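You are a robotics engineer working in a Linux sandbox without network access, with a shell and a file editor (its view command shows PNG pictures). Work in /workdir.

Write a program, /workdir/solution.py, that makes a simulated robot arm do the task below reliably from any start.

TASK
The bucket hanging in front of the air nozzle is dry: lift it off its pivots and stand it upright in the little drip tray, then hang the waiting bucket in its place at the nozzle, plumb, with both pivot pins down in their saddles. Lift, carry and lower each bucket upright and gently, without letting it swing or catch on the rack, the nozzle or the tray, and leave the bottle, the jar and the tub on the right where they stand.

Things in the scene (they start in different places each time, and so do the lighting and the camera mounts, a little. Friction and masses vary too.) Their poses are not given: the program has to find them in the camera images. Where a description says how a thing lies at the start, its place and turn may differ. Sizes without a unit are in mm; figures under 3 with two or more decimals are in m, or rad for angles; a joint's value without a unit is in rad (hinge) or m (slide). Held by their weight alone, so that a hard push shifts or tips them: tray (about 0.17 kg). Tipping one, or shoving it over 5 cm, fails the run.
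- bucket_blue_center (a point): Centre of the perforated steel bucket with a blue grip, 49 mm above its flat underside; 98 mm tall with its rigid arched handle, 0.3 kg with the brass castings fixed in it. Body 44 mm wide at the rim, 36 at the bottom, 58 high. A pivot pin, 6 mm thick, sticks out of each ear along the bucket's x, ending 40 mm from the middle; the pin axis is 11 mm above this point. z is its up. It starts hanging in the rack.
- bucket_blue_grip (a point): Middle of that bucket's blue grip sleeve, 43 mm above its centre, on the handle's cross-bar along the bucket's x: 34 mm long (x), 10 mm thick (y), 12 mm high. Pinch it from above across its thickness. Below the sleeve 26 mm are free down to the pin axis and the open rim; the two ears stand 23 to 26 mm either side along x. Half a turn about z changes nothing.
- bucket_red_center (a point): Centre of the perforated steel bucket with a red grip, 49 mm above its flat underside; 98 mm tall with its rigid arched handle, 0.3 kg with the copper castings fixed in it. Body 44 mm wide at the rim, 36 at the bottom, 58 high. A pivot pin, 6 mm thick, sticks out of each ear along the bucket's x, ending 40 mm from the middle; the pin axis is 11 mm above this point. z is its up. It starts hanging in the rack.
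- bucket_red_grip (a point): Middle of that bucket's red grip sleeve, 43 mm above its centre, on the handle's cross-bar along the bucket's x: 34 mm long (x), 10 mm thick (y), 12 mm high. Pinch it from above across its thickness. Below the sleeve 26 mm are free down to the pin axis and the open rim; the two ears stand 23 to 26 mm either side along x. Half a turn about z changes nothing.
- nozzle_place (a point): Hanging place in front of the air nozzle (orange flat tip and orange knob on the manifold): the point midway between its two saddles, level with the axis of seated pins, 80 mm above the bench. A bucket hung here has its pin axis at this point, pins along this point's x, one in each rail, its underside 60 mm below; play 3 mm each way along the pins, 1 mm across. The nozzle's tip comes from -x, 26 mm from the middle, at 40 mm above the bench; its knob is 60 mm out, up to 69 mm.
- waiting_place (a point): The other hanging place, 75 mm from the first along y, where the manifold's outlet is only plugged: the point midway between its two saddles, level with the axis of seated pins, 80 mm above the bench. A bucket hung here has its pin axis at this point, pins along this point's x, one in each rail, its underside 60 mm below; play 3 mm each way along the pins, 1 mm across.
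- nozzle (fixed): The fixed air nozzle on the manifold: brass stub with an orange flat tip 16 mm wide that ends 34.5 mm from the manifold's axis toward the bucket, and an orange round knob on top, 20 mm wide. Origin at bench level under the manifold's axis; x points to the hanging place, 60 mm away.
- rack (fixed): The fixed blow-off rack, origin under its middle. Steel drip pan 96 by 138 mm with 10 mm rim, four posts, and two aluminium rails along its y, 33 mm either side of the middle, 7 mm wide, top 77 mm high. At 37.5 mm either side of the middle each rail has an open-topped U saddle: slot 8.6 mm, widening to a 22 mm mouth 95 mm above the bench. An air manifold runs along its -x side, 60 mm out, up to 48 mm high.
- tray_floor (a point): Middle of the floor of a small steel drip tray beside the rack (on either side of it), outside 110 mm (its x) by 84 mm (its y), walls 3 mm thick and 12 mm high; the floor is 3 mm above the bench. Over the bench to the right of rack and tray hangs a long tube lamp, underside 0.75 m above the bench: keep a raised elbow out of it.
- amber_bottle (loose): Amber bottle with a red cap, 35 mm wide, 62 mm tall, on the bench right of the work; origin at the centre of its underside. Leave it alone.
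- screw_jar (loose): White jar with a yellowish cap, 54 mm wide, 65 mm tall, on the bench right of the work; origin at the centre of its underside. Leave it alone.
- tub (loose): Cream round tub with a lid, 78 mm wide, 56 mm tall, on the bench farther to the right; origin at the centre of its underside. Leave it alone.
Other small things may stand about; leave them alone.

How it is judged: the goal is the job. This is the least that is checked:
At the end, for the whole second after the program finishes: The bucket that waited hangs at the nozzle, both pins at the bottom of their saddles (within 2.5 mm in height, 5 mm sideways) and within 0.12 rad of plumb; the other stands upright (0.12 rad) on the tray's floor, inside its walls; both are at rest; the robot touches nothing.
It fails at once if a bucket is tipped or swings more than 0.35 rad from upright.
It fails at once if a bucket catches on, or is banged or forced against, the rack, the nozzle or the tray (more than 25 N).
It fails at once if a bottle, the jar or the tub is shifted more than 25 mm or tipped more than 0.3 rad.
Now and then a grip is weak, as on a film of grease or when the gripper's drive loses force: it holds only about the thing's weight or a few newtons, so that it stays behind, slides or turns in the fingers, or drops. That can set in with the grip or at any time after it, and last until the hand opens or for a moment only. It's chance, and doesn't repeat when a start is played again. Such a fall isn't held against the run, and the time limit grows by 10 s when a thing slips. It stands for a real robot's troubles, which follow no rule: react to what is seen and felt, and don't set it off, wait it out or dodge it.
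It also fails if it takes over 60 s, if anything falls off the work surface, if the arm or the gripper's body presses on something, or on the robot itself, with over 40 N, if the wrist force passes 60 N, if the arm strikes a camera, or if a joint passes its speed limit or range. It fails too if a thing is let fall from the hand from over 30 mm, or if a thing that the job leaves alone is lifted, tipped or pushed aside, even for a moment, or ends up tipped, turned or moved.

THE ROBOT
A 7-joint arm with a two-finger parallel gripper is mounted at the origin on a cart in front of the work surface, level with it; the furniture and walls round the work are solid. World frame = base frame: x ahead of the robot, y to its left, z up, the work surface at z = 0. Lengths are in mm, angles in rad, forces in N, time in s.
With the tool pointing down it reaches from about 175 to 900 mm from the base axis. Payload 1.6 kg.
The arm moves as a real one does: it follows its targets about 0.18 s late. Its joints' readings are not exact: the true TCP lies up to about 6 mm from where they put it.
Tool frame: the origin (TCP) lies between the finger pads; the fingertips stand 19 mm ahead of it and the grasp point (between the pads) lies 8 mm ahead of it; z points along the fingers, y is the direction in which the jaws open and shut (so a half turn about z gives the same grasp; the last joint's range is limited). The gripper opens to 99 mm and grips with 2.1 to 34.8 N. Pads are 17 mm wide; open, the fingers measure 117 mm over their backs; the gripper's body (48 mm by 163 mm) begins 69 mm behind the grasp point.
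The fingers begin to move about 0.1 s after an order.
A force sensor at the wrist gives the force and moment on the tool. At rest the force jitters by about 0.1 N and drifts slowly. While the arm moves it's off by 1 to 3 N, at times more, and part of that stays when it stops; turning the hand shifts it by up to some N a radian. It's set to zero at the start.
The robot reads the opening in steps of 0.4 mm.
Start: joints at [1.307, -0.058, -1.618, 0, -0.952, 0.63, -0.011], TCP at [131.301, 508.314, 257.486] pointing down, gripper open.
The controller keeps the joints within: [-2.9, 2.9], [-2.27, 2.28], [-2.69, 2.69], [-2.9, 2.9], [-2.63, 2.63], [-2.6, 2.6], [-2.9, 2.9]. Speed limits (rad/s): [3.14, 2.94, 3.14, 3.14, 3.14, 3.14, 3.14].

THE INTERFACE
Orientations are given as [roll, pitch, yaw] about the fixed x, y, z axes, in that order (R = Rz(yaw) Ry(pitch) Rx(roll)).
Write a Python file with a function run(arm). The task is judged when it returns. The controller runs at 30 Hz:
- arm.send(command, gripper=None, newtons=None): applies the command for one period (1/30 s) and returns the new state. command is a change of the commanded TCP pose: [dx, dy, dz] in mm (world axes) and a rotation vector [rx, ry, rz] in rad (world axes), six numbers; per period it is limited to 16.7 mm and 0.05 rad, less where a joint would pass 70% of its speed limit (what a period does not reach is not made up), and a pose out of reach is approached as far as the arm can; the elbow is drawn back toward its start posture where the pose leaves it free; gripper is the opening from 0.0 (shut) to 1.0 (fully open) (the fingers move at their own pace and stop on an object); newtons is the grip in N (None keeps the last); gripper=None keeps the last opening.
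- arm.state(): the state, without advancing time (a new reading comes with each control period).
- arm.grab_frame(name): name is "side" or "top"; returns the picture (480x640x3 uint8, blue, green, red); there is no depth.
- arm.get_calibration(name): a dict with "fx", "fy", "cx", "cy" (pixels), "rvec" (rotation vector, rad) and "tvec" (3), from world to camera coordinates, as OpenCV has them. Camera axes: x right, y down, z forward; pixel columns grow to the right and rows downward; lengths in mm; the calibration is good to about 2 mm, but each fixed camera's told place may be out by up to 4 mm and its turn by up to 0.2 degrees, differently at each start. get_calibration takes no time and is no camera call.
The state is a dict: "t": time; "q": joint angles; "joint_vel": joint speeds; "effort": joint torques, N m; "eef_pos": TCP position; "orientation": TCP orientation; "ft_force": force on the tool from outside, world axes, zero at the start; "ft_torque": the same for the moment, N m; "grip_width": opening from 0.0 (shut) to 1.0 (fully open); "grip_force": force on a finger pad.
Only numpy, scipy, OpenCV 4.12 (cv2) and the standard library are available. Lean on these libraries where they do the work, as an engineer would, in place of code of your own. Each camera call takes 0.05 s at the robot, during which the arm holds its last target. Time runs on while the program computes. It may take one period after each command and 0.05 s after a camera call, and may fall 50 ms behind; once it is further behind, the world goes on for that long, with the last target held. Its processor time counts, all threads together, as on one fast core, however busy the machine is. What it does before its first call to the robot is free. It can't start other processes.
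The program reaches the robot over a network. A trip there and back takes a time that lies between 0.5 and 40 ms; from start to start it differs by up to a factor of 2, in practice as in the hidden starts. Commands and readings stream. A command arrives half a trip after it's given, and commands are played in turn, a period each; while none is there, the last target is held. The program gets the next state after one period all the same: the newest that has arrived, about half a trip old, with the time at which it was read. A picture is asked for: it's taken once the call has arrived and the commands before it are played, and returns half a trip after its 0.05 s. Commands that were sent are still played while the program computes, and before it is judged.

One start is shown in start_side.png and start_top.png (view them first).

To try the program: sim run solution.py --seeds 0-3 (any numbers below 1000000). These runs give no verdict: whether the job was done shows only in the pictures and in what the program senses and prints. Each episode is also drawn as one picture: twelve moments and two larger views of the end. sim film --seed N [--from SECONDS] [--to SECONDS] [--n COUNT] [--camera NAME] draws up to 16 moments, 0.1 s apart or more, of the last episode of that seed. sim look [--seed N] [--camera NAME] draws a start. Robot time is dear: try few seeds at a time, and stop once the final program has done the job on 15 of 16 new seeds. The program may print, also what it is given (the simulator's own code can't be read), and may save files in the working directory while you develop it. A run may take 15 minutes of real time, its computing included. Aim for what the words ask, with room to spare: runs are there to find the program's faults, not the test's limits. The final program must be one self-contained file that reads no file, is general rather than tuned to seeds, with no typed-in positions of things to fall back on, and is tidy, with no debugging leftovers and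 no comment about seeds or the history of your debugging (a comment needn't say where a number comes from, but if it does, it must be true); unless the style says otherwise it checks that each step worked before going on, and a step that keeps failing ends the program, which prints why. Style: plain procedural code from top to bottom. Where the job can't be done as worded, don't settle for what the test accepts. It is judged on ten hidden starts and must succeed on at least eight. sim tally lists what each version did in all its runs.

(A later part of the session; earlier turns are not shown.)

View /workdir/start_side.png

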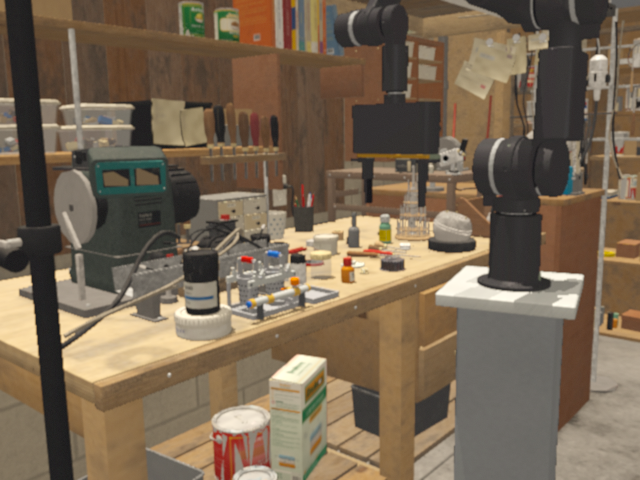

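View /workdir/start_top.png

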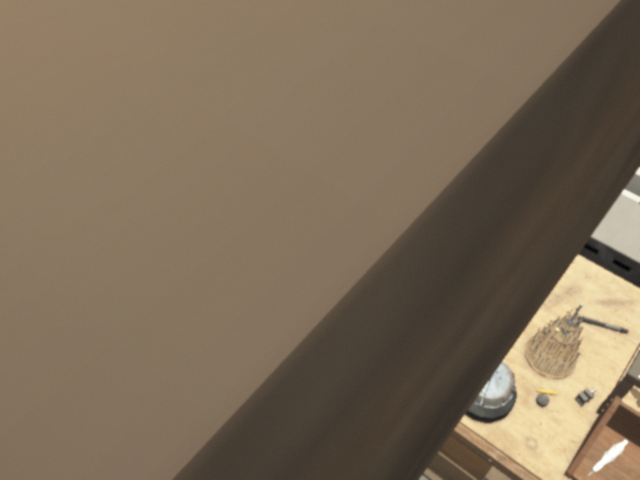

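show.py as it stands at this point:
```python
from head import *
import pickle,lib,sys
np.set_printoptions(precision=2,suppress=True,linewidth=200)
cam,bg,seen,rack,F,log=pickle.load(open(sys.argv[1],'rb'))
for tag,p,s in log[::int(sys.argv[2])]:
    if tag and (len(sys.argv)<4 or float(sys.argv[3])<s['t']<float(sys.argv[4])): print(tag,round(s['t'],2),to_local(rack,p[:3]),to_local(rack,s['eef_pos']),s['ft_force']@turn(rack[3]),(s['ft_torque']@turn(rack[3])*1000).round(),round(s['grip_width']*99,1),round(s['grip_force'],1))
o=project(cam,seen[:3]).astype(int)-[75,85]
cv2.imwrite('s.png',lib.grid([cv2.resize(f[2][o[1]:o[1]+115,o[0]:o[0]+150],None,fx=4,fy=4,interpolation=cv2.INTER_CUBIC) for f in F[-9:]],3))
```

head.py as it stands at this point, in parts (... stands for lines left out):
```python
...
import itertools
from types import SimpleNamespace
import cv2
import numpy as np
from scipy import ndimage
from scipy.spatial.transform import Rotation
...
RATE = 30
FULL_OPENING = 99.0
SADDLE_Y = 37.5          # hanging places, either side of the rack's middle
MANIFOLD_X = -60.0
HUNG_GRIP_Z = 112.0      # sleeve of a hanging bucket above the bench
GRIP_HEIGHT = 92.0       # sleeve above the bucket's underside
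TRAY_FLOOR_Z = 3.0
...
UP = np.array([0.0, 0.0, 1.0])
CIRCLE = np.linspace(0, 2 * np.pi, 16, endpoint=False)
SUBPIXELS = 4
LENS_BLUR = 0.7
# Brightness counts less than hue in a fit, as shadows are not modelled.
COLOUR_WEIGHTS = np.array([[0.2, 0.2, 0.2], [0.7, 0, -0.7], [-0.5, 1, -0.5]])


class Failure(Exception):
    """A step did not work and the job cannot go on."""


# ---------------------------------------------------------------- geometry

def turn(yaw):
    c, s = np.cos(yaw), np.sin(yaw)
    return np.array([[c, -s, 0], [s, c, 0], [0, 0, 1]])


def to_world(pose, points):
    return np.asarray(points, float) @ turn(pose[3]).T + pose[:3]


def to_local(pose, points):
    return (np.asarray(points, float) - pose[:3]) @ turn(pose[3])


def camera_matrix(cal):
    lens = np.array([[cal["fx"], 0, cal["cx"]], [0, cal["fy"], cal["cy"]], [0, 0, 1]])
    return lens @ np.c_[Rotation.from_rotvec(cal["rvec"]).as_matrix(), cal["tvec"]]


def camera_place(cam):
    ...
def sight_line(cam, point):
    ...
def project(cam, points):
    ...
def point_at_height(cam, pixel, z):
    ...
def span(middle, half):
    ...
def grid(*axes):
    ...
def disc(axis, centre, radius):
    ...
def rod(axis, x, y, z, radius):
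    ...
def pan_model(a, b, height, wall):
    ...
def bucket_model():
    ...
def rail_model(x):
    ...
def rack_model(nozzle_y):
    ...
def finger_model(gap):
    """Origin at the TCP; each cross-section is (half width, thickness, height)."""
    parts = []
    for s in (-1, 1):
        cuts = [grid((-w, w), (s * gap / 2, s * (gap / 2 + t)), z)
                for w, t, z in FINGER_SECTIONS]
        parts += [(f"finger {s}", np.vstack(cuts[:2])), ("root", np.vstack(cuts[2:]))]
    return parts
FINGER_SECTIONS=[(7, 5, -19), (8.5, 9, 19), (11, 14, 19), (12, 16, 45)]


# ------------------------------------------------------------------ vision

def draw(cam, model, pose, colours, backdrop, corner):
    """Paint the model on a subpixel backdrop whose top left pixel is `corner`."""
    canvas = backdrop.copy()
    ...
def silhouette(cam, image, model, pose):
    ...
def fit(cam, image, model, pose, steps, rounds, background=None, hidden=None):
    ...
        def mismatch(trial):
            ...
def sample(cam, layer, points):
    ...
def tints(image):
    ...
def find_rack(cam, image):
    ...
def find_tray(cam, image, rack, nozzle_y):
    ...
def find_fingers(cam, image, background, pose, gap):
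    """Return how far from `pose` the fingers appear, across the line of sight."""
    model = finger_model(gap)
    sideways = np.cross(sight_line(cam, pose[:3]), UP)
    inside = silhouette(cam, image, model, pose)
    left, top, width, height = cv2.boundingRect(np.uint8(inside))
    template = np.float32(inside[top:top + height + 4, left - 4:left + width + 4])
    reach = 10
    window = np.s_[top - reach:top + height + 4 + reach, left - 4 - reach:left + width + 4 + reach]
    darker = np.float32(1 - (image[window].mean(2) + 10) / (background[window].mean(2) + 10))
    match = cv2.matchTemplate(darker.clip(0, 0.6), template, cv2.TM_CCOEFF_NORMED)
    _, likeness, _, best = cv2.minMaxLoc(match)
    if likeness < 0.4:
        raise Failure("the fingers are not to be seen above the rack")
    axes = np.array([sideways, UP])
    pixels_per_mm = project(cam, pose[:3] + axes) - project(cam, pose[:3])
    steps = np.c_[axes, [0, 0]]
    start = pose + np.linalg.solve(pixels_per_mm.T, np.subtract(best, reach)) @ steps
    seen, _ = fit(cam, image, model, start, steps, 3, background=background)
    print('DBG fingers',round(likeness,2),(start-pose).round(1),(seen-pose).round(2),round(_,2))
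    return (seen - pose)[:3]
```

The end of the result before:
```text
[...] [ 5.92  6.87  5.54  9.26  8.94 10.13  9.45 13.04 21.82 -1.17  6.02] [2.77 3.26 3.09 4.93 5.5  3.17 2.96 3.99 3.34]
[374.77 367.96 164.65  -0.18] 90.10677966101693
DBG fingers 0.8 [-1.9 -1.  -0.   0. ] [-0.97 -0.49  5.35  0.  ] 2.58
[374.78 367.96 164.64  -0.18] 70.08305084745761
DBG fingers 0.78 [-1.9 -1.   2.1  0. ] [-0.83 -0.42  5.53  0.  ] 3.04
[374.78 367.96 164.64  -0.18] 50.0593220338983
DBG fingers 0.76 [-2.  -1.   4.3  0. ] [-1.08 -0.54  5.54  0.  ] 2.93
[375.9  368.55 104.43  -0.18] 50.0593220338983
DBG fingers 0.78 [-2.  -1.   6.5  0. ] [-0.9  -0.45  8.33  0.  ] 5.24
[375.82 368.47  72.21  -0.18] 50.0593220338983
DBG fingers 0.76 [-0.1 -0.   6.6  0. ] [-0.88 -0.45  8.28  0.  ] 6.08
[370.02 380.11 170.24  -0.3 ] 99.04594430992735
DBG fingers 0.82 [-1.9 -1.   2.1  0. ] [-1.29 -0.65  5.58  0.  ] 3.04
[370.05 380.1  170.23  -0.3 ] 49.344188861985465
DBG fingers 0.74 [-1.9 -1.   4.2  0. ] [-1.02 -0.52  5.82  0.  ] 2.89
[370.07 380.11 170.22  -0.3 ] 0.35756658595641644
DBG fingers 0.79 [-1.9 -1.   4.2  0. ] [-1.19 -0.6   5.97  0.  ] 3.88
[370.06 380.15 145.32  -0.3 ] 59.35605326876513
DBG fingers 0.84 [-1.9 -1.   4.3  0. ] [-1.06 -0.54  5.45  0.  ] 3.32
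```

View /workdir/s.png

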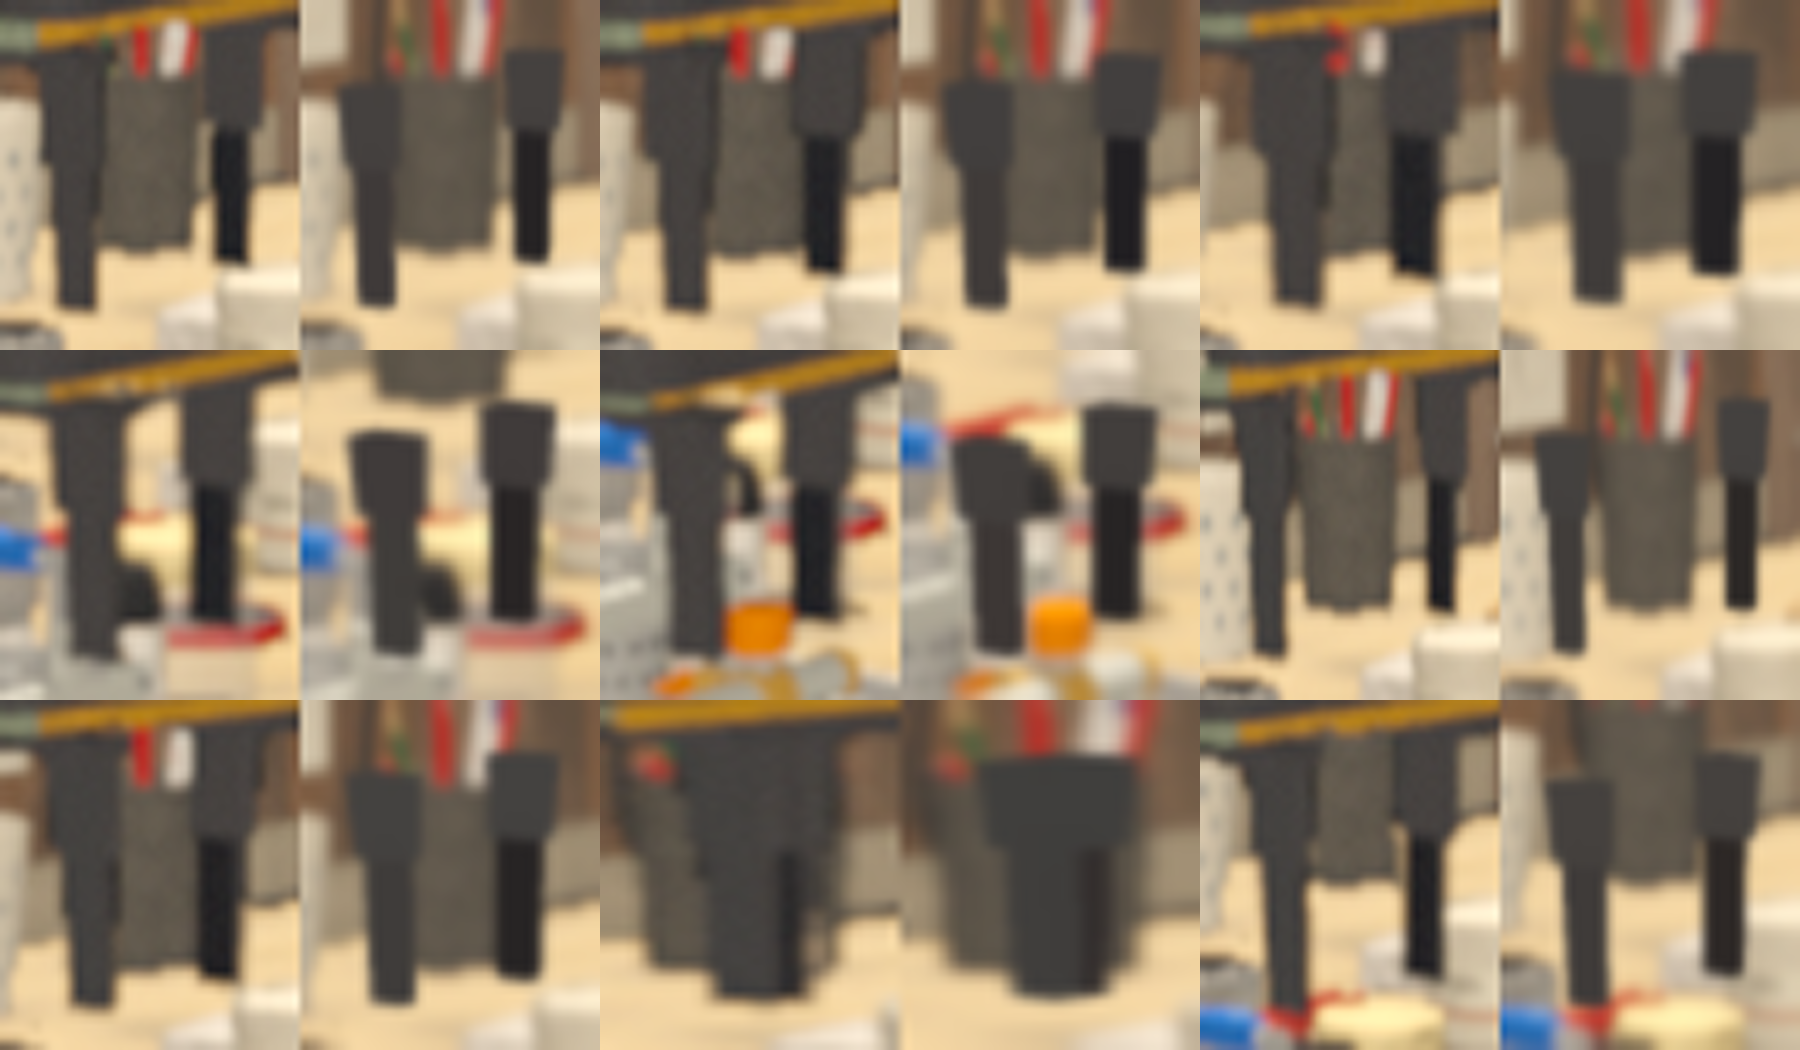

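```bash
cd /workdir; python3 - <<'E'
s=open('head.py').read()
s=s.replace("FINGER_SECTIONS=[(7, 5, -19), (8.5, 9, 19), (11, 14, 19), (12, 16, 45)]\n","")
s=s.replace("in FINGER_SECTIONS]","in [(5.9, 6.9, -19), (5.6, 9.3, 21.5), (9, 10, 21.5), (9.5, 13, 45)]]")
s=s.replace("    seen, _ = fit(cam, image, model, start, steps, 3, background=background)","""    unmodelled = np.zeros_like(inside)
    unmodelled[:int(project(cam, start[:3] + 30 * UP)[1])] = True
    seen, _ = fit(cam, image, model, start, steps, 4, background, unmodelled)""")
s=s.replace("#CONST\n","""KNOB_WIDTH = 20.0
KNOB_TOUCH_Z = 77.0      # TCP height that puts the fingertips beside the knob
SLEEVE_THICKNESS = 10.0

HOVER_Z = 150.0          # TCP height at which the empty fingers clear the buckets
PINCH_DEPTH = 4.0        # sleeve below the TCP when pinched
MAX_SLIDE = 21.0         # a sleeve that slides farther than this leaves the pads
CLEAR_OF_SADDLES = 42.0  # lifts that are enough even for a bucket that has slid
CLEAR_OF_BUCKET = 124.0
APPROACH_GAP = 40.0
LIGHT_GRIP, FIRM_GRIP = 3.0, 25.0
BRISK, GENTLE = 600.0, 200.0  # peak accelerations, mm/s^2
LANDING_SPEED = 10.0     # mm/s
BUMP_FORCE = 12.0
ATTEMPTS = 4

""")
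s=s.replace('''cannot go on."""
''','''cannot go on."""


class Retry(Exception):
    """A bucket did not get where it should; it has to be found and picked again."""
''')
s+='''

def find_bucket(scene, image, colour, places, axes, hidden=None):
    """Return the sleeve's position in the rack's frame, or None if it is not seen.

    It is sought at `places` and then refined along the rack's `axes`.
    """
    cam, rack = scene.cam, scene.rack
    tint = tints(image)[colour]
    if hidden is not None:
        tint = tint * ~hidden
    sleeve = grid(np.linspace(-12, 12, 9), 0, 0)
    along = sample(cam, tint, to_world(rack, places[:, None] + sleeve)).clip(0)
    best = (along ** 2).sum(1).argmax()
    print('DBG bucket',colour,places[best].round(1),along[best].max()/scene.sleeve_tint[colour])
    if along[best].max() < 0.4 * scene.sleeve_tint[colour]:
        return None
    steps = np.c_[turn(rack[3]).T[axes], np.zeros(len(axes))]
    handle = bucket_model()[1:]
    pose, _ = fit(cam, image, handle, at(scene, *places[best]), steps, 3, hidden=hidden)
    print('DBG   fit',to_local(rack, pose[:3]).round(1),round(_,1))
    return to_local(rack, pose[:3])
'''
s=s.replace('''def camera_matrix''','''def at(scene, x, y, z):
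    """The pose at a point of the rack's frame, turned like the rack."""
    return np.r_[to_world(scene.rack, [x, y, z]), scene.rack[3]]


def camera_matrix''')
s+=open('mot.py').read()+'''

def halt(hand):
    """Take back the part of the command that the arm has not followed yet."""
    step(hand, np.r_[hand.position, hand.pose[3]])


def move(hand, goal, acceleration=BRISK, carrying=False):
    """Go smoothly along a straight line, watching for bumps and for a lost bucket."""
    start, change = hand.pose, goal - hand.pose
    seconds = max(0.3, np.sqrt(5.8 * np.linalg.norm(change[:3]) / acceleration),
                  1.5 * abs(change[3]))
    before = np.mean(hand.forces[-4:], 0)
    for t in np.linspace(0, 1, round(seconds * RATE) + 1)[1:]:
        step(hand, start + change * (10 * t ** 3 - 15 * t ** 4 + 6 * t ** 5))
        if carrying:
            check_held(hand)
        if np.linalg.norm(np.median(hand.forces[-3:], 0) - before) > BUMP_FORCE:
            halt(hand)
            raise Failure("the hand met something on its way")


def move_fingers(hand, gap, newtons, speed=45.0):
    for between in np.linspace(hand.gap, gap, int(abs(gap - hand.gap) / speed * RATE) + 2)[1:]:
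        step(hand, hand.pose, between, newtons)


def check_held(hand):
    if hand.gap < SLEEVE_THICKNESS / 2:
        raise Retry("it slipped out of the fingers")


def give_way(force):
    """A small sideways step that eases a sideways force."""
    size = np.linalg.norm(force[:2]) + 1e-9
    return np.r_[force[:2] / size * np.clip(0.04 * (size - 1), 0, 0.25), 0, 0]


def lower_until_landed(hand, lowest_z, unloaded):
    """Creep down until something bears the bucket; `unloaded` is the empty hand's force."""
    hanging = hold(hand, 0.3)
    while hand.pose[2] > lowest_z:
        force = np.mean(hand.forces[-2:], 0)
        if force[2] > max(unloaded[2] + 1, hanging[2] + 3):
            print('DBG land',(force-hanging).round(1),(hanging-unloaded).round(1))
            halt(hand)
            hold(hand, 0.3)
            return True
        step(hand, hand.pose + give_way(force - hanging) - [0, 0, LANDING_SPEED / RATE, 0])
        check_held(hand)
    return False


# ----------------------------------------------------------------- the job

def survey(hand):
    """Find the rack and the tray, and shift the camera so that it agrees with the arm."""
    cam = camera_matrix(hand.arm.get_calibration("side"))
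    image = hand.arm.grab_frame("side")
    rack, nozzle_y, colours = find_rack(cam, image)
    tint = tints(image)
    sleeves = to_world(rack, grid(0, (nozzle_y, -nozzle_y), HUNG_GRIP_Z))
    scene = SimpleNamespace(
        cam=cam, rack=rack, nozzle_y=nozzle_y, colours=colours,
        tray=find_tray(cam, image, rack, nozzle_y),
        sleeve_tint={c: sample(cam, tint[c], sleeves)[i] for i, c in enumerate(colours)})
    hand.scene=scene #DBG

    hold(hand, 0.15)
    move(hand, at(scene, MANIFOLD_X, nozzle_y, HOVER_Z + 10))
    offsets = []
    for gap in (90, 75, 60):
        hold(hand, 0.45, gap)
        view = hand.arm.grab_frame("side")
        offsets.append(find_fingers(cam, view, image, np.r_[hand.position, rack[3]], hand.gap))
    offset = np.median(offsets, 0)
    if np.median(np.linalg.norm(offsets - offset, axis=1)) > 2:
        raise Failure("the sightings of the fingers disagree")
    cam[:, 3] += cam[:, :3] @ offset
    rack[:3] -= offset
    return scene


def feel_knob(hand, scene):
    """Touch the knob with each finger in turn; slide the rack along the line of sight to suit."""
    across = turn(scene.rack[3])[:, 1]
    ray = sight_line(scene.cam, scene.rack[:3] + 60 * UP)
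    move(hand, at(scene, MANIFOLD_X, scene.nozzle_y, KNOB_TOUCH_Z), GENTLE)
    previous_side = 0
    for lean in (6, -6, 6, -6):
        move(hand, at(scene, MANIFOLD_X, scene.nozzle_y + lean, KNOB_TOUCH_Z))
        free = hold(hand, 0.2)
        move_fingers(hand, KNOB_WIDTH - 8, LIGHT_GRIP, 70)
        push = (hold(hand, 0.3) - free) @ across
        if hand.gap < KNOB_WIDTH - 6:
            raise Failure("the nozzle's knob is not between the fingers")
        side = np.sign(push)
        felt = to_local(scene.rack, hand.position)[1] + side * (hand.gap - KNOB_WIDTH) / 2
        error = felt - scene.nozzle_y
        print('DBG knob',lean,round(push,1),round(hand.gap,1),round(error,2))
        agreed = side == -previous_side and abs(error) < 1.5
        scene.rack[:3] += ray / (ray @ across) * (error / 2 if agreed else error)
        previous_side = side
        hold(hand, 0.3, 50)
        if agreed:
            move(hand, at(scene, MANIFOLD_X, scene.nozzle_y, HOVER_Z))
            return
    raise Failure("the touches on the nozzle's knob disagree")


def in_tray(scene, points):
    """Whether a bucket standing under these points is wholly inside the tray's walls."""
    return np.all(np.abs(to_local(scene.tray, points)[..., :2]) < [34, 21], axis=-1)


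def locate(hand, scene, colour, near):
    """Find a free, upright bucket near a place: on the rails, in the tray or on the bench."""
    image = hand.arm.grab_frame("side")
    if abs(near[1]) < 66:
        places = grid(0, np.arange(-66, 67, 2), HUNG_GRIP_Z)
        sleeve = find_bucket(scene, image, colour, places, [1, 2])
    else:
        floor = TRAY_FLOOR_Z if in_tray(scene, near) else 0
        places = grid(near[0] + np.arange(-16, 17, 2), near[1] + np.arange(-30, 31, 2),
                      floor + GRIP_HEIGHT)
        sleeve = find_bucket(scene, image, colour, places, [0, 1])
    if sleeve is None:
        raise Failure(f"the {colour} bucket is not to be seen upright where it left the hand")
    return sleeve


def pick(hand, scene, sleeve):
    """Pinch the sleeve and take the bucket's weight; return the empty hand's force."""
    x, y, z = sleeve + PINCH_DEPTH * UP
    step(hand, hand.pose, APPROACH_GAP)
    move(hand, at(scene, x, y, HOVER_Z))
    move(hand, at(scene, x, y, z), GENTLE)
    unloaded = hold(hand, 0.3)
    hand.tag='close' #DBG
    move_fingers(hand, SLEEVE_THICKNESS + 8, LIGHT_GRIP, 90)
    move_fingers(hand, 0, LIGHT_GRIP, 35)
    for newtons in np.linspace(LIGHT_GRIP, FIRM_GRIP, 12):
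        step(hand, hand.pose + give_way(hand.forces[-1] - unloaded), 0, newtons)
    print('DBG pinch',round(hand.gap,1),((hand.forces[-1]-unloaded)@turn(scene.rack[3])).round(1),to_local(scene.rack,hand.position).round(1))
    if abs(hand.gap - SLEEVE_THICKNESS) > 3:
        raise Retry("the fingers did not close on its sleeve")
    hand.tag='lift' #DBG
    pinched = hand.pose
    move(hand, pinched + [0, 0, 4, 0], GENTLE, carrying=True)
    weight = (unloaded - hold(hand, 0.4))[2]
    print('DBG weight',round(weight,2),hand.squeeze)
    if weight < 1.8 or hand.squeeze < FIRM_GRIP / 2:
        move(hand, pinched, GENTLE)
        raise Retry("the grip was too weak to lift it")
    #PLAY
    return unloaded


def set_down(hand, scene, colour, goal, unloaded):
    """Lower the bucket until its sleeve is at `goal`; if it lands too high, try just beside."""
    for shift in (0, 2.5, -2.5):
        x, y, z = goal + [shift, 0, PINCH_DEPTH]
        move(hand, at(scene, x, y, z + MAX_SLIDE + 2), carrying=True)
        hand.tag='lower' #DBG
        above = hand.pose
        if not lower_until_landed(hand, at(scene, x, y, z - 9)[2], unloaded):
            raise Failure(f"nothing bears the {colour} bucket where it should land")
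        tcp = to_local(scene.rack, hand.position)
        print('DBG landed',(tcp-[x,y,z]).round(1),((np.mean(hand.forces[-4:],0)-unloaded)@turn(scene.rack[3])).round(1))

        # An early landing is right if the bucket has slid down in the fingers.
        image = hand.arm.grab_frame("side")
        near_finger = silhouette(scene.cam, image, finger_model(hand.gap)[2:], at(scene, *tcp))
        places = tcp - grid(0, 0, np.arange(0, PINCH_DEPTH + MAX_SLIDE))
        sleeve = find_bucket(scene, image, colour, places, [2], near_finger)
        if tcp[2] < z + 2 or sleeve is not None and sleeve[2] < goal[2] + 2.5:
            return
        move(hand, above, GENTLE, carrying=True)
    raise Failure(f"the {colour} bucket keeps landing too high")


def let_go(hand, scene):
    hand.tag='open' #DBG
    hold(hand, 0.15, newtons=LIGHT_GRIP)
    move_fingers(hand, SLEEVE_THICKNESS + 6, LIGHT_GRIP, 25)
    hold(hand, 0.25, APPROACH_GAP)
    x, y, _ = to_local(scene.rack, hand.pose[:3])
    move(hand, at(scene, x, y, HOVER_Z))
    hold(hand, 0.3)
    hand.tag='' #DBG


def transfer(hand, scene, colour, sleeve, goal, other_y=None):
    """Bring a bucket from `sleeve` to `goal`, over the one hanging at `other_y` if need be."""
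    for _ in range(ATTEMPTS):
        blocked = other_y is not None and (sleeve[1] - other_y) * (goal[1] - other_y) < 0
        height = HUNG_GRIP_Z + PINCH_DEPTH + (CLEAR_OF_BUCKET if blocked else CLEAR_OF_SADDLES)
        try:
            unloaded = pick(hand, scene, sleeve)
            move(hand, at(scene, sleeve[0], sleeve[1], height), GENTLE, carrying=True)
            hand.tag='carry' #DBG
            move(hand, at(scene, sleeve[0], goal[1], height), carrying=True)
            set_down(hand, scene, colour, goal, unloaded)
        except Retry as reason:
            print(f"{colour} bucket: {reason}")
            lost_at = to_local(scene.rack, hand.position)
            print('DBG lost',lost_at,hand.arm.state()['t'])
            let_go(hand, scene)
            sleeve = locate(hand, scene, colour, lost_at)
            continue
        let_go(hand, scene)
        sleeve = locate(hand, scene, colour, goal)
        if in_tray(scene, sleeve) if in_tray(scene, goal) else np.linalg.norm(sleeve - goal) < 4:
            return
        print(f"{colour} bucket: it is not where it was put")
    raise Failure(f"the {colour} bucket is not in place after {ATTEMPTS} attempts")


def run(arm):
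    state = arm.state()
    hand = SimpleNamespace(arm=arm, pose=np.r_[state["eef_pos"], state["orientation"][2]],
                           forces=[])
    hand.log=[];hand.tag='';arm.hand=hand #DBG
    try:
        scene = survey(hand)
        feel_knob(hand, scene)
        dry, waiting = scene.colours
        at_nozzle, at_waiting = grid(0, (scene.nozzle_y, -scene.nozzle_y), HUNG_GRIP_Z)
        on_tray = np.r_[scene.tray[:2], TRAY_FLOOR_Z + GRIP_HEIGHT]
        transfer(hand, scene, dry, at_nozzle, on_tray, other_y=at_waiting[1])
        transfer(hand, scene, waiting, at_waiting, at_nozzle)
        hold(hand, 1.0)
        print(f"Done: the {dry} bucket stands in the tray, the {waiting} one hangs at the nozzle.")
    except Failure as reason:
        print(f"Stopped: {reason}.")
'''
open('dev.py','w').write(s)
E
cat > wrap.py <<'E'

import pickle
np.set_printoptions(suppress=True,precision=3)
_run=run
class Rec:
    def __init__(s,a): s.a=a;s.F=[];s.send=a.send;s.state=a.state;s.get_calibration=a.get_calibration
    def grab_frame(s,n): s.F.append((s.a.state()['t'],0,s.a.grab_frame(n)));return s.F[-1][2]
def play(hand,scene):
    p0=hand.pose;R=turn(scene.rack[3]);out=[]
    for ax in(0,1):
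        e=[]
        for sg in(1,-1):
            f0=hold(hand,.4)
            for i in range(60):
                step(hand,hand.pose+np.r_[R[:,ax]*sg*.17,0])
                if -(hand.forces[-1]-f0)@R[:,ax]*sg>1.2:break
            e.append(to_local(scene.rack,hand.position)[ax]);move(hand,p0)
        out.append((round(np.mean(e),2),round(e[0]-e[1],2)))
    print('PLAY',np.array(out).ravel())
def run(arm):
    r=Rec(arm);k=int(abs(arm.get_calibration('side')['tvec'][0]*1000));print('KEY',k)
    try:_run(r)
    finally:
        h=r.hand;pickle.dump((h.scene.cam,r.F[0][2],h.scene.rack,h.scene.rack,r.F,h.log),open(f'data/k{k}.pkl','wb'))
E
cat > go.sh <<'E'
cat dev.py wrap.py > t_dev.py
[ -n "$2" ] && sed -i 's/#PLAY/play(hand,scene)/' t_dev.py
sim run t_dev.py --seeds $1 | tee o.txt
python3 - <<'P'
import re,os
for s,k in re.findall(r'seed (\d+):.*?KEY (\d+)',open('o.txt').read(),re.S):
    if os.path.exists(f'data/k{k}.pkl'): os.rename(f'data/k{k}.pkl',f'data/r{s}.pkl')
P
E
bash go.sh 1-2 play; python3 show.py data/r2.pkl 100000
```

View /workdir/s.png

```text
seed 1: ran (48.15 s, 0.45 s of it while the program computed)
  peaks (forces smoothed over 0.04 s; joint_speed as a share of its limit): {'wrist_N': 8.51, 'joint_speed': 0.53}
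  printed:
    KEY 451829
    DBG rack [440.453 394.09   -0.582  -0.178] 3.599532000648291 0.011930865 [0.186 0.   ]
    DBG tray [  -8. -126.    0.] -0.1 0.13 0.56 [ -10.3 -127.7    0. ] -0.09 1.35
    DBG fingers 0.85 [-0.1 -0.   4.3  0. ] [-0.9  -0.45  4.93  0.  ] 2.46
    DBG fingers 0.82 [-0.  -0.   2.2  0. ] [-0.92 -0.46  4.96  0.  ] 2.75
    DBG fingers 0.79 [-1.9 -1.   2.1  0. ] [-0.99 -0.5   5.14  0.  ] 2.59
    DBG knob 6 -5.6 22.2 2.89
    DBG knob -6 5.8 26.5 -0.54
    DBG pinch 9.7 [0.8 0.7 0.3] [  0.1 -37.2 116.2]
    DBG weight 3.56 25.00059574842453
    PLAY [  0.15   7.21 -37.19   2.92]
    DBG land [-0.7  0.2  8.3] [ 0.2 -0.1 -3.4]
    DBG landed [0.2 0.5 0.8] [-0.4 -1.2  1. ]
    DBG bucket blue [ -10.1 -127.2   95.8] 0.90395355
    DBG   fit [ -10.1 -127.2   94.3] 3.3
    DBG bucket blue [ -12.3 -123.7   95. ] 0.85003644
    DBG   fit [ -13.1 -123.3   95. ] 3.9
    DBG pinch 9.7 [-0.1  0.2 -0.8] [ -0.1  37.6 116.1]
    DBG weight 2.38 24.99893546104431
    PLAY [-0.03  7.21 37.66  3.01]
    DBG land [-0.5 -0.7  5.4] [-0.2 -0.1 -2.1]
    DBG landed [0.1 0.2 0.3] [-1.6 -1.5  4.3]
    DBG bucket red [  0.1 -37.3 114.3] 0.9489899
    DBG   fit [  0.1 -37.3 112.1] 4.3
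    DBG bucket red [  0. -36. 112.] 0.9996802
    DBG   fit [  0.  -38.1 111. ] 3.2
    Done: the blue bucket stands in the tray, the red one hangs at the nozzle.
seed 2: ran (51.35 s, 0.44 s of it while the program computed)
  peaks (forces smoothed over 0.04 s; joint_speed as a share of its limit): {'wrist_N': 8.2, 'joint_speed': 0.58}
  printed:
    KEY 487930
    DBG rack [415.581 272.234  -8.288  -0.353] 4.245109603982389 0.008390923 [0.139 0.   ]
    DBG tray [ -8. 150.   0.] 0.0 0.49 0.17 [-10.7 151.7   0. ] -0.0 1.19
    DBG fingers 0.89 [4.1 1.8 0.1 0. ] [ 5.23  2.29 -1.56  0.  ] 2.29
    DBG fingers 0.88 [ 4.2  1.8 -2.2  0. ] [ 5.12  2.24 -1.21  0.  ] 2.28
    DBG fingers 0.9 [ 4.2  1.8 -2.2  0. ] [ 5.11  2.24 -1.29  0.  ] 2.25
    DBG knob 6 3.0 19.0 7.01
    DBG knob -6 6.1 28.2 0.32
    DBG knob 6 -6.0 26.5 0.73
    DBG pinch 9.7 [-1.1  1.2  1. ] [  0.1 -37.2 116.2]
    DBG weight 3.5 24.998235404491425
    PLAY [  0.03   7.24 -37.18   2.99]
    DBG land [-0.6  0.5  6.6] [-0.3 -0.3 -3.5]
    DBG landed [ 0.2  0.7 -0.4] [-1.2 -0.9  1.6]
    DBG bucket blue [-10.6 152.4  98.6] 1.0539951
    DBG   fit [-10.6 152.4  96.4] 3.5
    DBG bucket blue [ -6.7 151.7  95. ] 1.1403657
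    DBG   fit [ -9.5 151.6  95. ] 3.6
    DBG pinch 9.7 [0.3 0.4 0. ] [  0.   37.8 116.2]
    DBG weight 3.3 24.998054802417755
    PLAY [ 0.03  7.15 37.82  3.05]
    DBG land [-0.7 -0.7  7.3] [-0.2  0.1 -3.2]
    DBG landed [0.1 0.3 0.5] [-1.4 -1.5  3.9]
    DBG bucket red [  0.1 -37.2 114.5] 0.9012499
    DBG   fit [  0.1 -37.2 112.3] 4.5
    DBG bucket red [  0. -36. 112.] 0.8491148
    DBG   fit [  0.  -38.3 111. ] 4.5
    Done: the blue bucket stands in the tray, the red one hangs at the nozzle.
seed 1 drawn, picture: /workdir/pics/film_28_1.png
seed 2 drawn, picture: /workdir/pics/film_28_2.png
2 run
```

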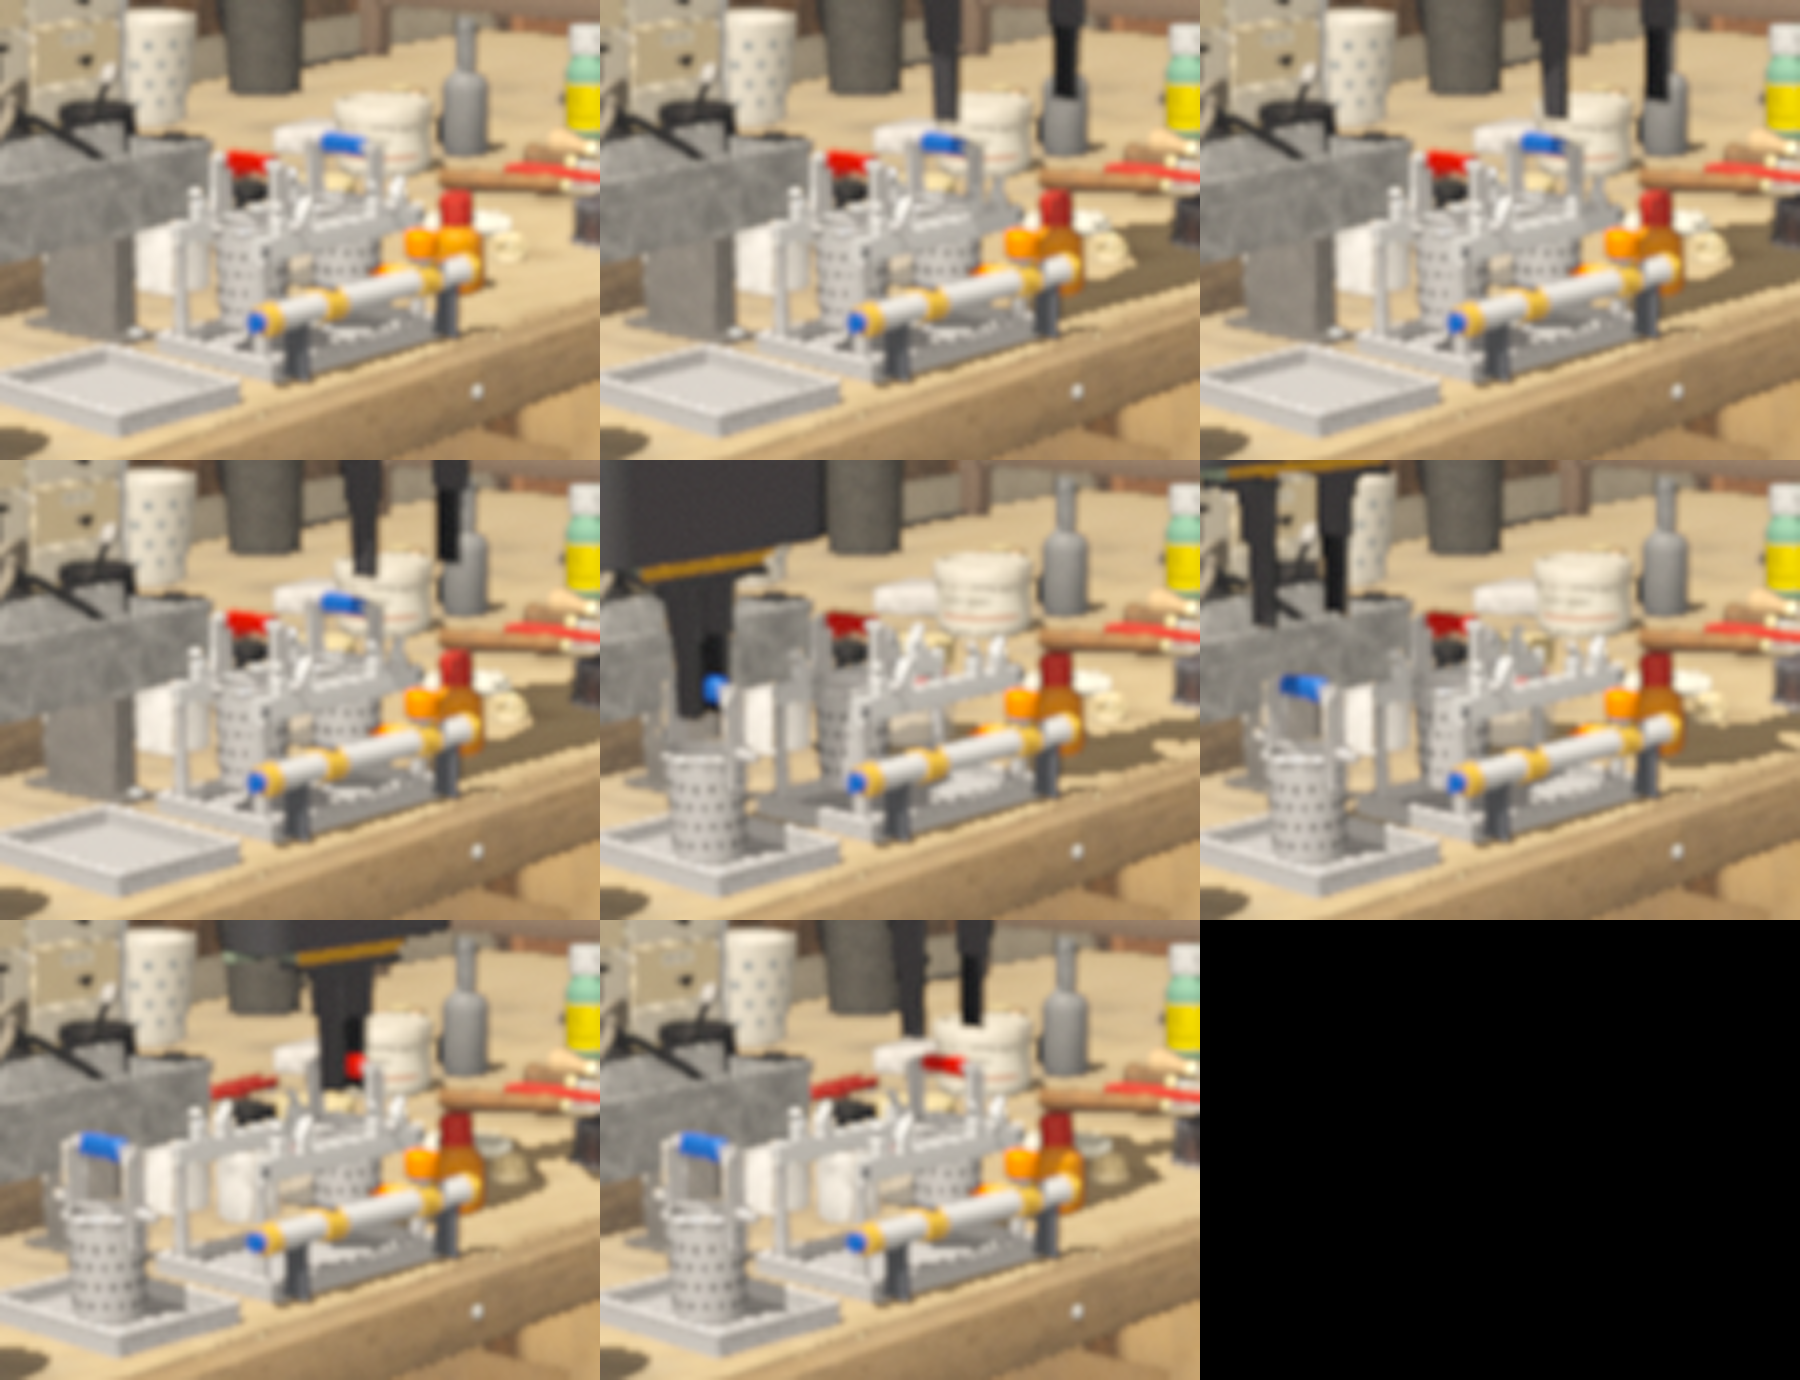

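```bash
cd /workdir; python3 show.py data/r2.pkl 1 47.3 49.3; bash go.sh 3-8 | grep -v -e fingers -e drawn -e KEY -e 'DBG tray'
```

```text
lower 47.33 [  0.08 -37.31 116.44] [  0.11 -37.25 116.45] [-1.64 -0.98  4.24] [-281.  252.   -2.] 9.7 25.0
lower 47.37 [  0.08 -37.31 116.44] [  0.1  -37.25 116.46] [-1.6  -1.11  3.81] [-285.  253.    2.] 9.7 25.0
open 47.47 [  0.08 -37.31 116.44] [  0.12 -37.2  116.46] [-1.04  0.34  2.04] [-15. 144.  18.] 10.0 3.0
open 47.5 [  0.08 -37.31 116.44] [  0.11 -37.2  116.46] [-1.07 -0.12  2.45] [-87. 126.  18.] 10.0 3.0
open 47.53 [  0.08 -37.31 116.44] [  0.11 -37.2  116.46] [-0.94 -0.26  2.1 ] [-81. 132.  21.] 10.0 3.0
open 47.57 [  0.08 -37.31 116.44] [  0.11 -37.2  116.46] [-1.03 -0.08  2.31] [-83. 129.  21.] 10.0 3.0
open 47.6 [  0.08 -37.31 116.44] [  0.11 -37.2  116.47] [-1.02 -0.26  2.05] [-90. 134.  15.] 10.0 3.0
open 47.63 [  0.08 -37.31 116.44] [  0.11 -37.2  116.47] [-1.01 -0.3   1.92] [-100.  140.   23.] 10.0 3.0
open 47.67 [  0.08 -37.31 116.44] [  0.11 -37.2  116.47] [-1.14 -0.27  1.97] [-93. 138.  18.] 10.0 3.0
open 47.7 [  0.08 -37.31 116.44] [  0.14 -37.17 116.46] [-0.27  0.69  0.18] [ 22. -20. -12.] 10.4 0.0
open 47.73 [  0.08 -37.31 116.44] [  0.18 -37.13 116.47] [-0.2   0.45  0.05] [ 9. -9. -4.] 10.7 0.0
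open 47.77 [  0.08 -37.31 116.44] [  0.17 -37.13 116.46] [-0.48  0.33 -0.02] [-3. -6. -4.] 11.4 0.0
open 47.8 [  0.08 -37.31 116.44] [  0.17 -37.13 116.46] [-0.29  0.24  0.08] [ -2. -10.   1.] 12.2 0.0
open 47.83 [  0.08 -37.31 116.44] [  0.17 -37.13 116.46] [-0.33  0.24  0.1 ] [ 1.  0. -8.] 12.9 0.0
open 47.87 [  0.08 -37.31 116.44] [  0.17 -37.13 116.46] [-0.46  0.31  0.06] [-7. -4.  1.] 13.6 0.0
open 47.9 [  0.08 -37.31 116.44] [  0.17 -37.13 116.46] [-0.43  0.29  0.12] [-3.  5. -4.] 14.3 0.0
open 47.93 [  0.08 -37.31 116.44] [  0.17 -37.13 116.46] [-0.52  0.41  0.09] [ -1. -11.   2.] 15.0 0.0
open 47.97 [  0.08 -37.31 116.44] [  0.17 -37.13 116.46] [-0.25  0.42  0.05] [ 0. -1. -5.] 16.4 0.0
open 48.0 [  0.08 -37.31 116.44] [  0.17 -37.13 116.46] [-0.3   0.24 -0.01] [-6. -2. -1.] 21.5 0.0
open 48.03 [  0.08 -37.31 116.44] [  0.18 -37.12 116.48] [-0.35  0.32 -0.05] [ 2. -4. -8.] 28.6 0.0
open 48.07 [  0.08 -37.31 116.44] [  0.19 -37.11 116.49] [-0.27  0.33  0.2 ] [ 2. -4. -2.] 34.3 0.0
open 48.1 [  0.08 -37.31 116.44] [  0.2  -37.09 116.51] [-0.17  0.27  0.14] [-8. -6. -2.] 37.2 0.0
open 48.13 [  0.08 -37.31 116.5 ] [  0.21 -37.08 116.52] [-0.31  0.34 -0.01] [-8. -2. -6.] 38.6 0.0
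open 48.17 [  0.08 -37.31 116.9 ] [  0.22 -37.07 116.54] [-0.35  0.42  0.13] [-5. -0. -5.] 39.3 0.0
open 48.2 [  0.08 -37.31 117.83] [  0.23 -37.06 116.56] [-0.36  0.32 -0.22] [ 4.  6. -4.] 39.7 0.0
open 48.23 [  0.08 -37.31 119.41] [  0.23 -37.05 116.6 ] [-0.35  0.24 -0.02] [-5. -1. -8.] 39.7 0.0
open 48.27 [  0.08 -37.31 121.66] [  0.22 -37.07 116.7 ] [-0.21  0.28 -0.08] [2. 4. 6.] 40.0 0.0
open 48.3 [  0.08 -37.31 124.49] [  0.18 -37.12 116.95] [-0.35  0.56 -0.04] [ -1. -10.  -3.] 40.0 0.0
open 48.33 [  0.08 -37.31 127.78] [  0.07 -37.26 117.46] [-0.22  0.38 -0.17] [-4.  0. -5.] 40.0 0.0
open 48.37 [  0.08 -37.31 131.37] [ -0.07 -37.43 118.36] [-0.19  0.73 -0.16] [ 1. -2. -3.] 40.0 0.0
open 48.4 [  0.08 -37.31 135.07] [ -0.19 -37.58 119.75] [0.15 0.87 0.09] [ 6.  3. -6.] 40.0 0.0
open 48.43 [  0.08 -37.31 138.66] [ -0.25 -37.66 121.7 ] [-0.44  0.65 -0.57] [-5.  6. -4.] 40.0 0.0
open 48.47 [  0.08 -37.31 141.95] [ -0.25 -37.66 124.21] [-0.37  0.88 -0.55] [ -7.  -2. -10.] 40.0 0.0
open 48.5 [  0.08 -37.31 144.79] [ -0.17 -37.56 127.22] [-0.28  0.84 -0.27] [-9. -1. -8.] 40.0 0.0
open 48.53 [  0.08 -37.31 147.03] [ -0.03 -37.39 130.58] [-0.49  0.51 -0.48] [-1.  2. -4.] 40.0 0.0
open 48.57 [  0.08 -37.31 148.61] [  0.15 -37.16 134.14] [ 0.36  0.47 -0.33] [-1. -8. -7.] 40.0 0.0
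open 48.6 [  0.08 -37.31 149.55] [  0.35 -36.9  137.68] [ 0.05  0.9  -0.84] [ 2. -7. -4.] 40.0 0.0
open 48.63 [  0.08 -37.31 149.94] [  0.55 -36.66 141.02] [-1.28  1.34 -0.61] [  1.  -8. -16.] 40.0 0.0
open 48.67 [  0.08 -37.31 150.  ] [  0.71 -36.45 143.96] [-1.29  1.06 -0.3 ] [  9.  -8. -17.] 40.0 0.0
open 48.7 [  0.08 -37.31 150.  ] [  0.83 -36.31 146.37] [-0.34  1.3  -0.11] [ 6. -2. -9.] 40.0 0.0
open 48.73 [  0.08 -37.31 150.  ] [  0.88 -36.25 148.17] [-0.78  0.8   0.05] [  2.  -3. -14.] 40.0 0.0
open 48.77 [  0.08 -37.31 150.  ] [  0.84 -36.29 149.34] [-0.49  0.86 -0.06] [ 1. -4. -8.] 40.0 0.0
open 48.8 [  0.08 -37.31 150.  ] [  0.74 -36.42 149.98] [-0.14  0.61 -0.13] [  7.  -8. -12.] 40.0 0.0
open 48.83 [  0.08 -37.31 150.  ] [  0.57 -36.63 150.2 ] [-0.61  0.48 -0.02] [-2. -1. -6.] 40.0 0.0
open 48.87 [  0.08 -37.31 150.  ] [  0.38 -36.87 150.19] [-0.58  0.28 -0.07] [ -7.   1. -13.] 40.0 0.0
open 48.9 [  0.08 -37.31 150.  ] [  0.22 -37.06 150.15] [-0.54  0.71 -0.16] [-10.   1.  -8.] 40.0 0.0
open 48.93 [  0.08 -37.31 150.  ] [  0.12 -37.19 150.1 ] [-0.53  0.8  -0.33] [ -3.  -4. -17.] 40.0 0.0
open 48.97 [  0.08 -37.31 150.  ] [  0.06 -37.26 150.04] [-0.57  0.79 -0.06] [-5.  2. -1.] 40.0 0.0
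seed 3: ran (38.18 s, 0.47 s of it while the program computed)
  peaks (forces smoothed over 0.04 s; joint_speed as a share of its limit): {'wrist_N': 7.71, 'joint_speed': 0.5}
  printed:
    DBG rack [431.776 406.314   3.903  -0.253] 4.248010617203287 0.013982994 [0.    0.205]
    DBG knob 6 -6.4 27.2 0.1
    DBG knob -6 6.0 26.1 -0.65
    DBG pinch 9.7 [0.  0.7 0.4] [  0.1  37.8 116.2]
    DBG weight 3.32 25.000248849391937
    DBG land [-0.3  0.6  4.3] [ 0.1 -0.3 -3.1]
    DBG landed [0.3 0.4 1.2] [-1.  -0.5  1.3]
    DBG bucket blue [   2.4 -146.4   96.2] 0.89444065
    DBG   fit [   2.4 -146.4   95.2] 3.4
    DBG bucket blue [   4.1 -146.8   95. ] 0.79972297
    DBG   fit [   0.8 -145.    95. ] 3.8
    DBG pinch 9.7 [0.2 0.5 0.2] [  0.  -37.3 116.1]
    DBG weight 2.74 24.998527765274048
    DBG land [-0.8 -0.5  5.8] [ 0.1 -0.  -2.4]
    DBG landed [ 0.1  0.3 -0.3] [-1.  -1.7  3.8]
    DBG bucket red [  0.1  37.8 114.7] 0.8734946
    DBG   fit [  0.1  37.8 111.9] 3.1
    DBG bucket red [  0.  40. 112.] 0.9525826
    DBG   fit [ -0.   37.4 110.9] 2.7
    Done: the blue bucket stands in the tray, the red one hangs at the nozzle.
seed 4: ran (39.6 s, 0.42 s of it while the program computed)
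  peaks (forces smoothed over 0.04 s; joint_speed as a share of its limit): {'wrist_N': 8.17, 'joint_speed': 0.6}
  printed:
    DBG rack [420.55  252.607  -7.566  -0.353] 3.9141901198668476 0.002714248 [0.173 0.   ]
    DBG knob 6 6.5 19.7 8.25
    DBG knob -6 6.0 29.3 0.74
    DBG knob 6 -5.7 26.5 0.84
    DBG pinch 9.7 [-0.6  0.6  0.4] [  0.1 -37.3 116.2]
    DBG weight 2.89 25.000072717666626
    DBG land [-0.8  0.4  6.1] [-0.3 -0.2 -2.6]
    DBG landed [ 0.1  0.6 -0.4] [-0.9 -1.1  1.8]
    DBG bucket red [-18.  138.1  96.6] 0.9934354
    DBG   fit [-18.  138.1  94.7] 3.0
    DBG bucket red [-18.1 139.6  95. ] 1.0438133
    DBG   fit [-22.  139.9  95. ] 2.2
    DBG pinch 9.7 [-0.5  0.7  0.2] [  0.1  37.7 116.2]
    DBG weight 3.22 24.999721348285675
    DBG land [-1.5 -0.6  7.6] [ 0.2  0.2 -2.8]
    DBG landed [0.1 0.2 0.5] [-1.7 -1.2  4.1]
    DBG bucket blue [  0.1 -37.3 112.5] 0.8382472
    DBG   fit [  0.1 -37.3 110.9] 3.1
    DBG bucket blue [  0. -34. 112.] 0.88972145
    DBG   fit [ -0.  -37.7 110.4] 2.4
    Done: the red bucket stands in the tray, the blue one hangs at the nozzle.
seed 5: ran (37.88 s, 0.44 s of it while the program computed)
  peaks (forces smoothed over 0.04 s; joint_speed as a share of its limit): {'wrist_N': 6.84, 'joint_speed': 0.51}
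  printed:
    DBG rack [434.788 408.098  -0.025  -0.306] 5.234729586078794 0.019924328 [0.    0.232]
    DBG knob 6 -6.2 25.0 1.07
    DBG knob -6 5.9 25.7 -0.78
    DBG pinch 9.7 [ 0.2 -0.4  0.4] [  0.1  37.6 116.2]
    DBG weight 3.37 25.000268518924713
    DBG land [-0.1 -0.2  6.5] [-0.1  0.1 -3.3]
    DBG landed [0.4 0.5 0.9] [-0.3 -0.7  1.3]
    DBG bucket red [  14.3 -124.7   94.9] 0.89874303
    DBG   fit [  14.3 -124.7   94.2] 4.1
    DBG bucket red [   9.9 -117.3   95. ] 0.8684829
    DBG   fit [   6.7 -116.9   95. ] 4.1
    DBG pinch 9.7 [ 0.5 -0.1  0.9] [ -0.  -37.5 116.1]
    DBG weight 2.9 24.999654293060303
    DBG land [-0.9 -0.7  5.4] [ 0.1 -0.  -2.7]
    DBG landed [ 0.2  0.4 -0.4] [-0.1 -1.3  1.7]
    DBG bucket blue [  0.2  37.9 115.6] 0.9739993
    DBG   fit [  0.2  37.9 112.1] 3.4
    DBG bucket blue [  0.  40. 112.] 0.9776654
    DBG   fit [  0.   36.8 110.9] 3.3
    Done: the red bucket stands in the tray, the blue one hangs at the nozzle.
seed 6: ran (38.65 s, 0.92 s of it while the program computed)
  peaks (forces smoothed over 0.04 s; joint_speed as a share of its limit): {'wrist_N': 7.65, 'joint_speed': 0.55}
  printed:
    DBG rack [422.027 321.452   0.62   -0.295] 4.114519265104808 0.011971627 [0.18 0.  ]
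    DBG knob 6 -5.9 24.7 1.59
    DBG knob -6 6.0 25.7 -0.83
    DBG pinch 9.7 [0.1 0.4 0.5] [  0.1 -37.1 116.2]
    DBG weight 3.54 25.000877380371094
    DBG land [-1.   0.4  6.2] [ 0.1 -0.2 -3.3]
    DBG landed [ 0.1  0.7 -0.5] [-1.2 -0.9  1.7]
    DBG bucket blue [ -2.  151.3  98.5] 1.1692698
    DBG   fit [ -2.  151.3  95. ] 2.4
    DBG bucket blue [ -0.2 152.6  95. ] 1.2200307
    DBG   fit [ -4.3 152.7  95. ] 2.6
    DBG pinch 9.7 [-0.4  0.8  0.1] [  0.1  37.7 116.2]
    DBG weight 3.07 25.000263154506683
    DBG land [-0.6 -0.3  7.6] [-0.5 -0.2 -3. ]
    DBG landed [0.1 0.3 0.5] [-1.4 -1.2  4.1]
    DBG bucket red [  0.1 -37.2 114.5] 0.9421796
    DBG   fit [  0.1 -37.2 112. ] 3.4
    DBG bucket red [  0. -36. 112.] 0.8450601
    DBG   fit [ -0.  -38.3 111.2] 4.0
    Done: the blue bucket stands in the tray, the red one hangs at the nozzle.
seed 7: ran (38.01 s, 0.45 s of it while the program computed)
  peaks (forces smoothed over 0.04 s; joint_speed as a share of its limit): {'wrist_N': 9.17, 'joint_speed': 0.53}
  printed:
    DBG rack [421.031 344.883   0.262  -0.319] 4.794435469670473 0.0089787245 [0.    0.189]
    DBG knob 6 -6.0 25.0 1.12
    DBG knob -6 6.2 25.7 -0.69
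    DBG pinch 9.7 [0.6 0.2 0.6] [  0.1  37.7 116.2]
    DBG weight 3.95 24.996108412742615
    DBG land [-0.5 -0.8  8.5] [ 0.3  0.2 -3.5]
    DBG landed [0.2 0.4 1.1] [-0.6 -0.8  1.6]
    DBG bucket blue [  13.1 -136.6   95.1] 0.49686652
    DBG   fit [  13.1 -136.6   94.2] 3.1
    DBG bucket blue [  12.9 -135.    95. ] 0.55219793
    DBG   fit [  10.8 -133.9   95. ] 2.3
    DBG pinch 9.7 [0.6 0.3 0.4] [  0.1 -37.3 116.2]
    DBG weight 2.48 24.995378851890564
    DBG land [-1.5 -0.5  6.7] [ 0.4 -0.  -2.5]
    DBG landed [ 0.1  0.4 -0.3] [-0.9 -1.4  3.8]
    DBG bucket red [  0.1  37.9 114.7] 1.2299197
    DBG   fit [  0.1  37.9 111.7] 3.1
    DBG bucket red [  0.  40. 112.] 1.3282005
    DBG   fit [  0.   36.7 110.7] 2.5
    Done: the blue bucket stands in the tray, the red one hangs at the nozzle.
seed 8: ran (36.88 s, 0.42 s of it while the program computed)
  peaks (forces smoothed over 0.04 s; joint_speed as a share of its limit): {'wrist_N': 6.85, 'joint_speed': 0.52}
  printed:
    DBG rack [403.491 330.945   4.147  -0.206] 3.9883688787059253 0.0018466112 [0.026 0.157]
    DBG knob 6 -5.9 22.5 2.58
    DBG knob -6 6.1 25.7 -0.8
    DBG pinch 9.7 [0.7 0.3 0.5] [  0.1  37.7 116.2]
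    DBG weight 2.65 24.994479417800903
    DBG land [-0.7 -0.6  4.3] [-0.1  0.3 -2.5]
    DBG landed [ 0.2  0.3 -0.1] [-0.8 -1.   1.5]
    DBG bucket red [ 17.8 129.6  95.9] 0.86925524
    DBG   fit [ 17.8 129.6  94.1] 3.2
    DBG bucket red [ 15.6 133.3  95. ] 0.983639
    DBG   fit [ 12.1 134.3  95. ] 3.1
    DBG pinch 9.7 [-0.4  0.7 -0.1] [  0.1 -37.4 116.2]
    DBG weight 3.79 24.994111955165863
    DBG land [-1.4 -0.5  6.7] [-0.4 -0.2 -3.5]
    DBG landed [ 0.1  0.3 -0.3] [-2.  -2.2  3.6]
    DBG bucket blue [  0.1  37.8 111.7] 0.8776554
    DBG   fit [  0.1  37.8 111.6] 3.0
    DBG bucket blue [  0.  40. 112.] 0.960981
    DBG   fit [ -0.   36.9 110.8] 3.2
    Done: the red bucket stands in the tray, the blue one hangs at the nozzle.
6 run
```

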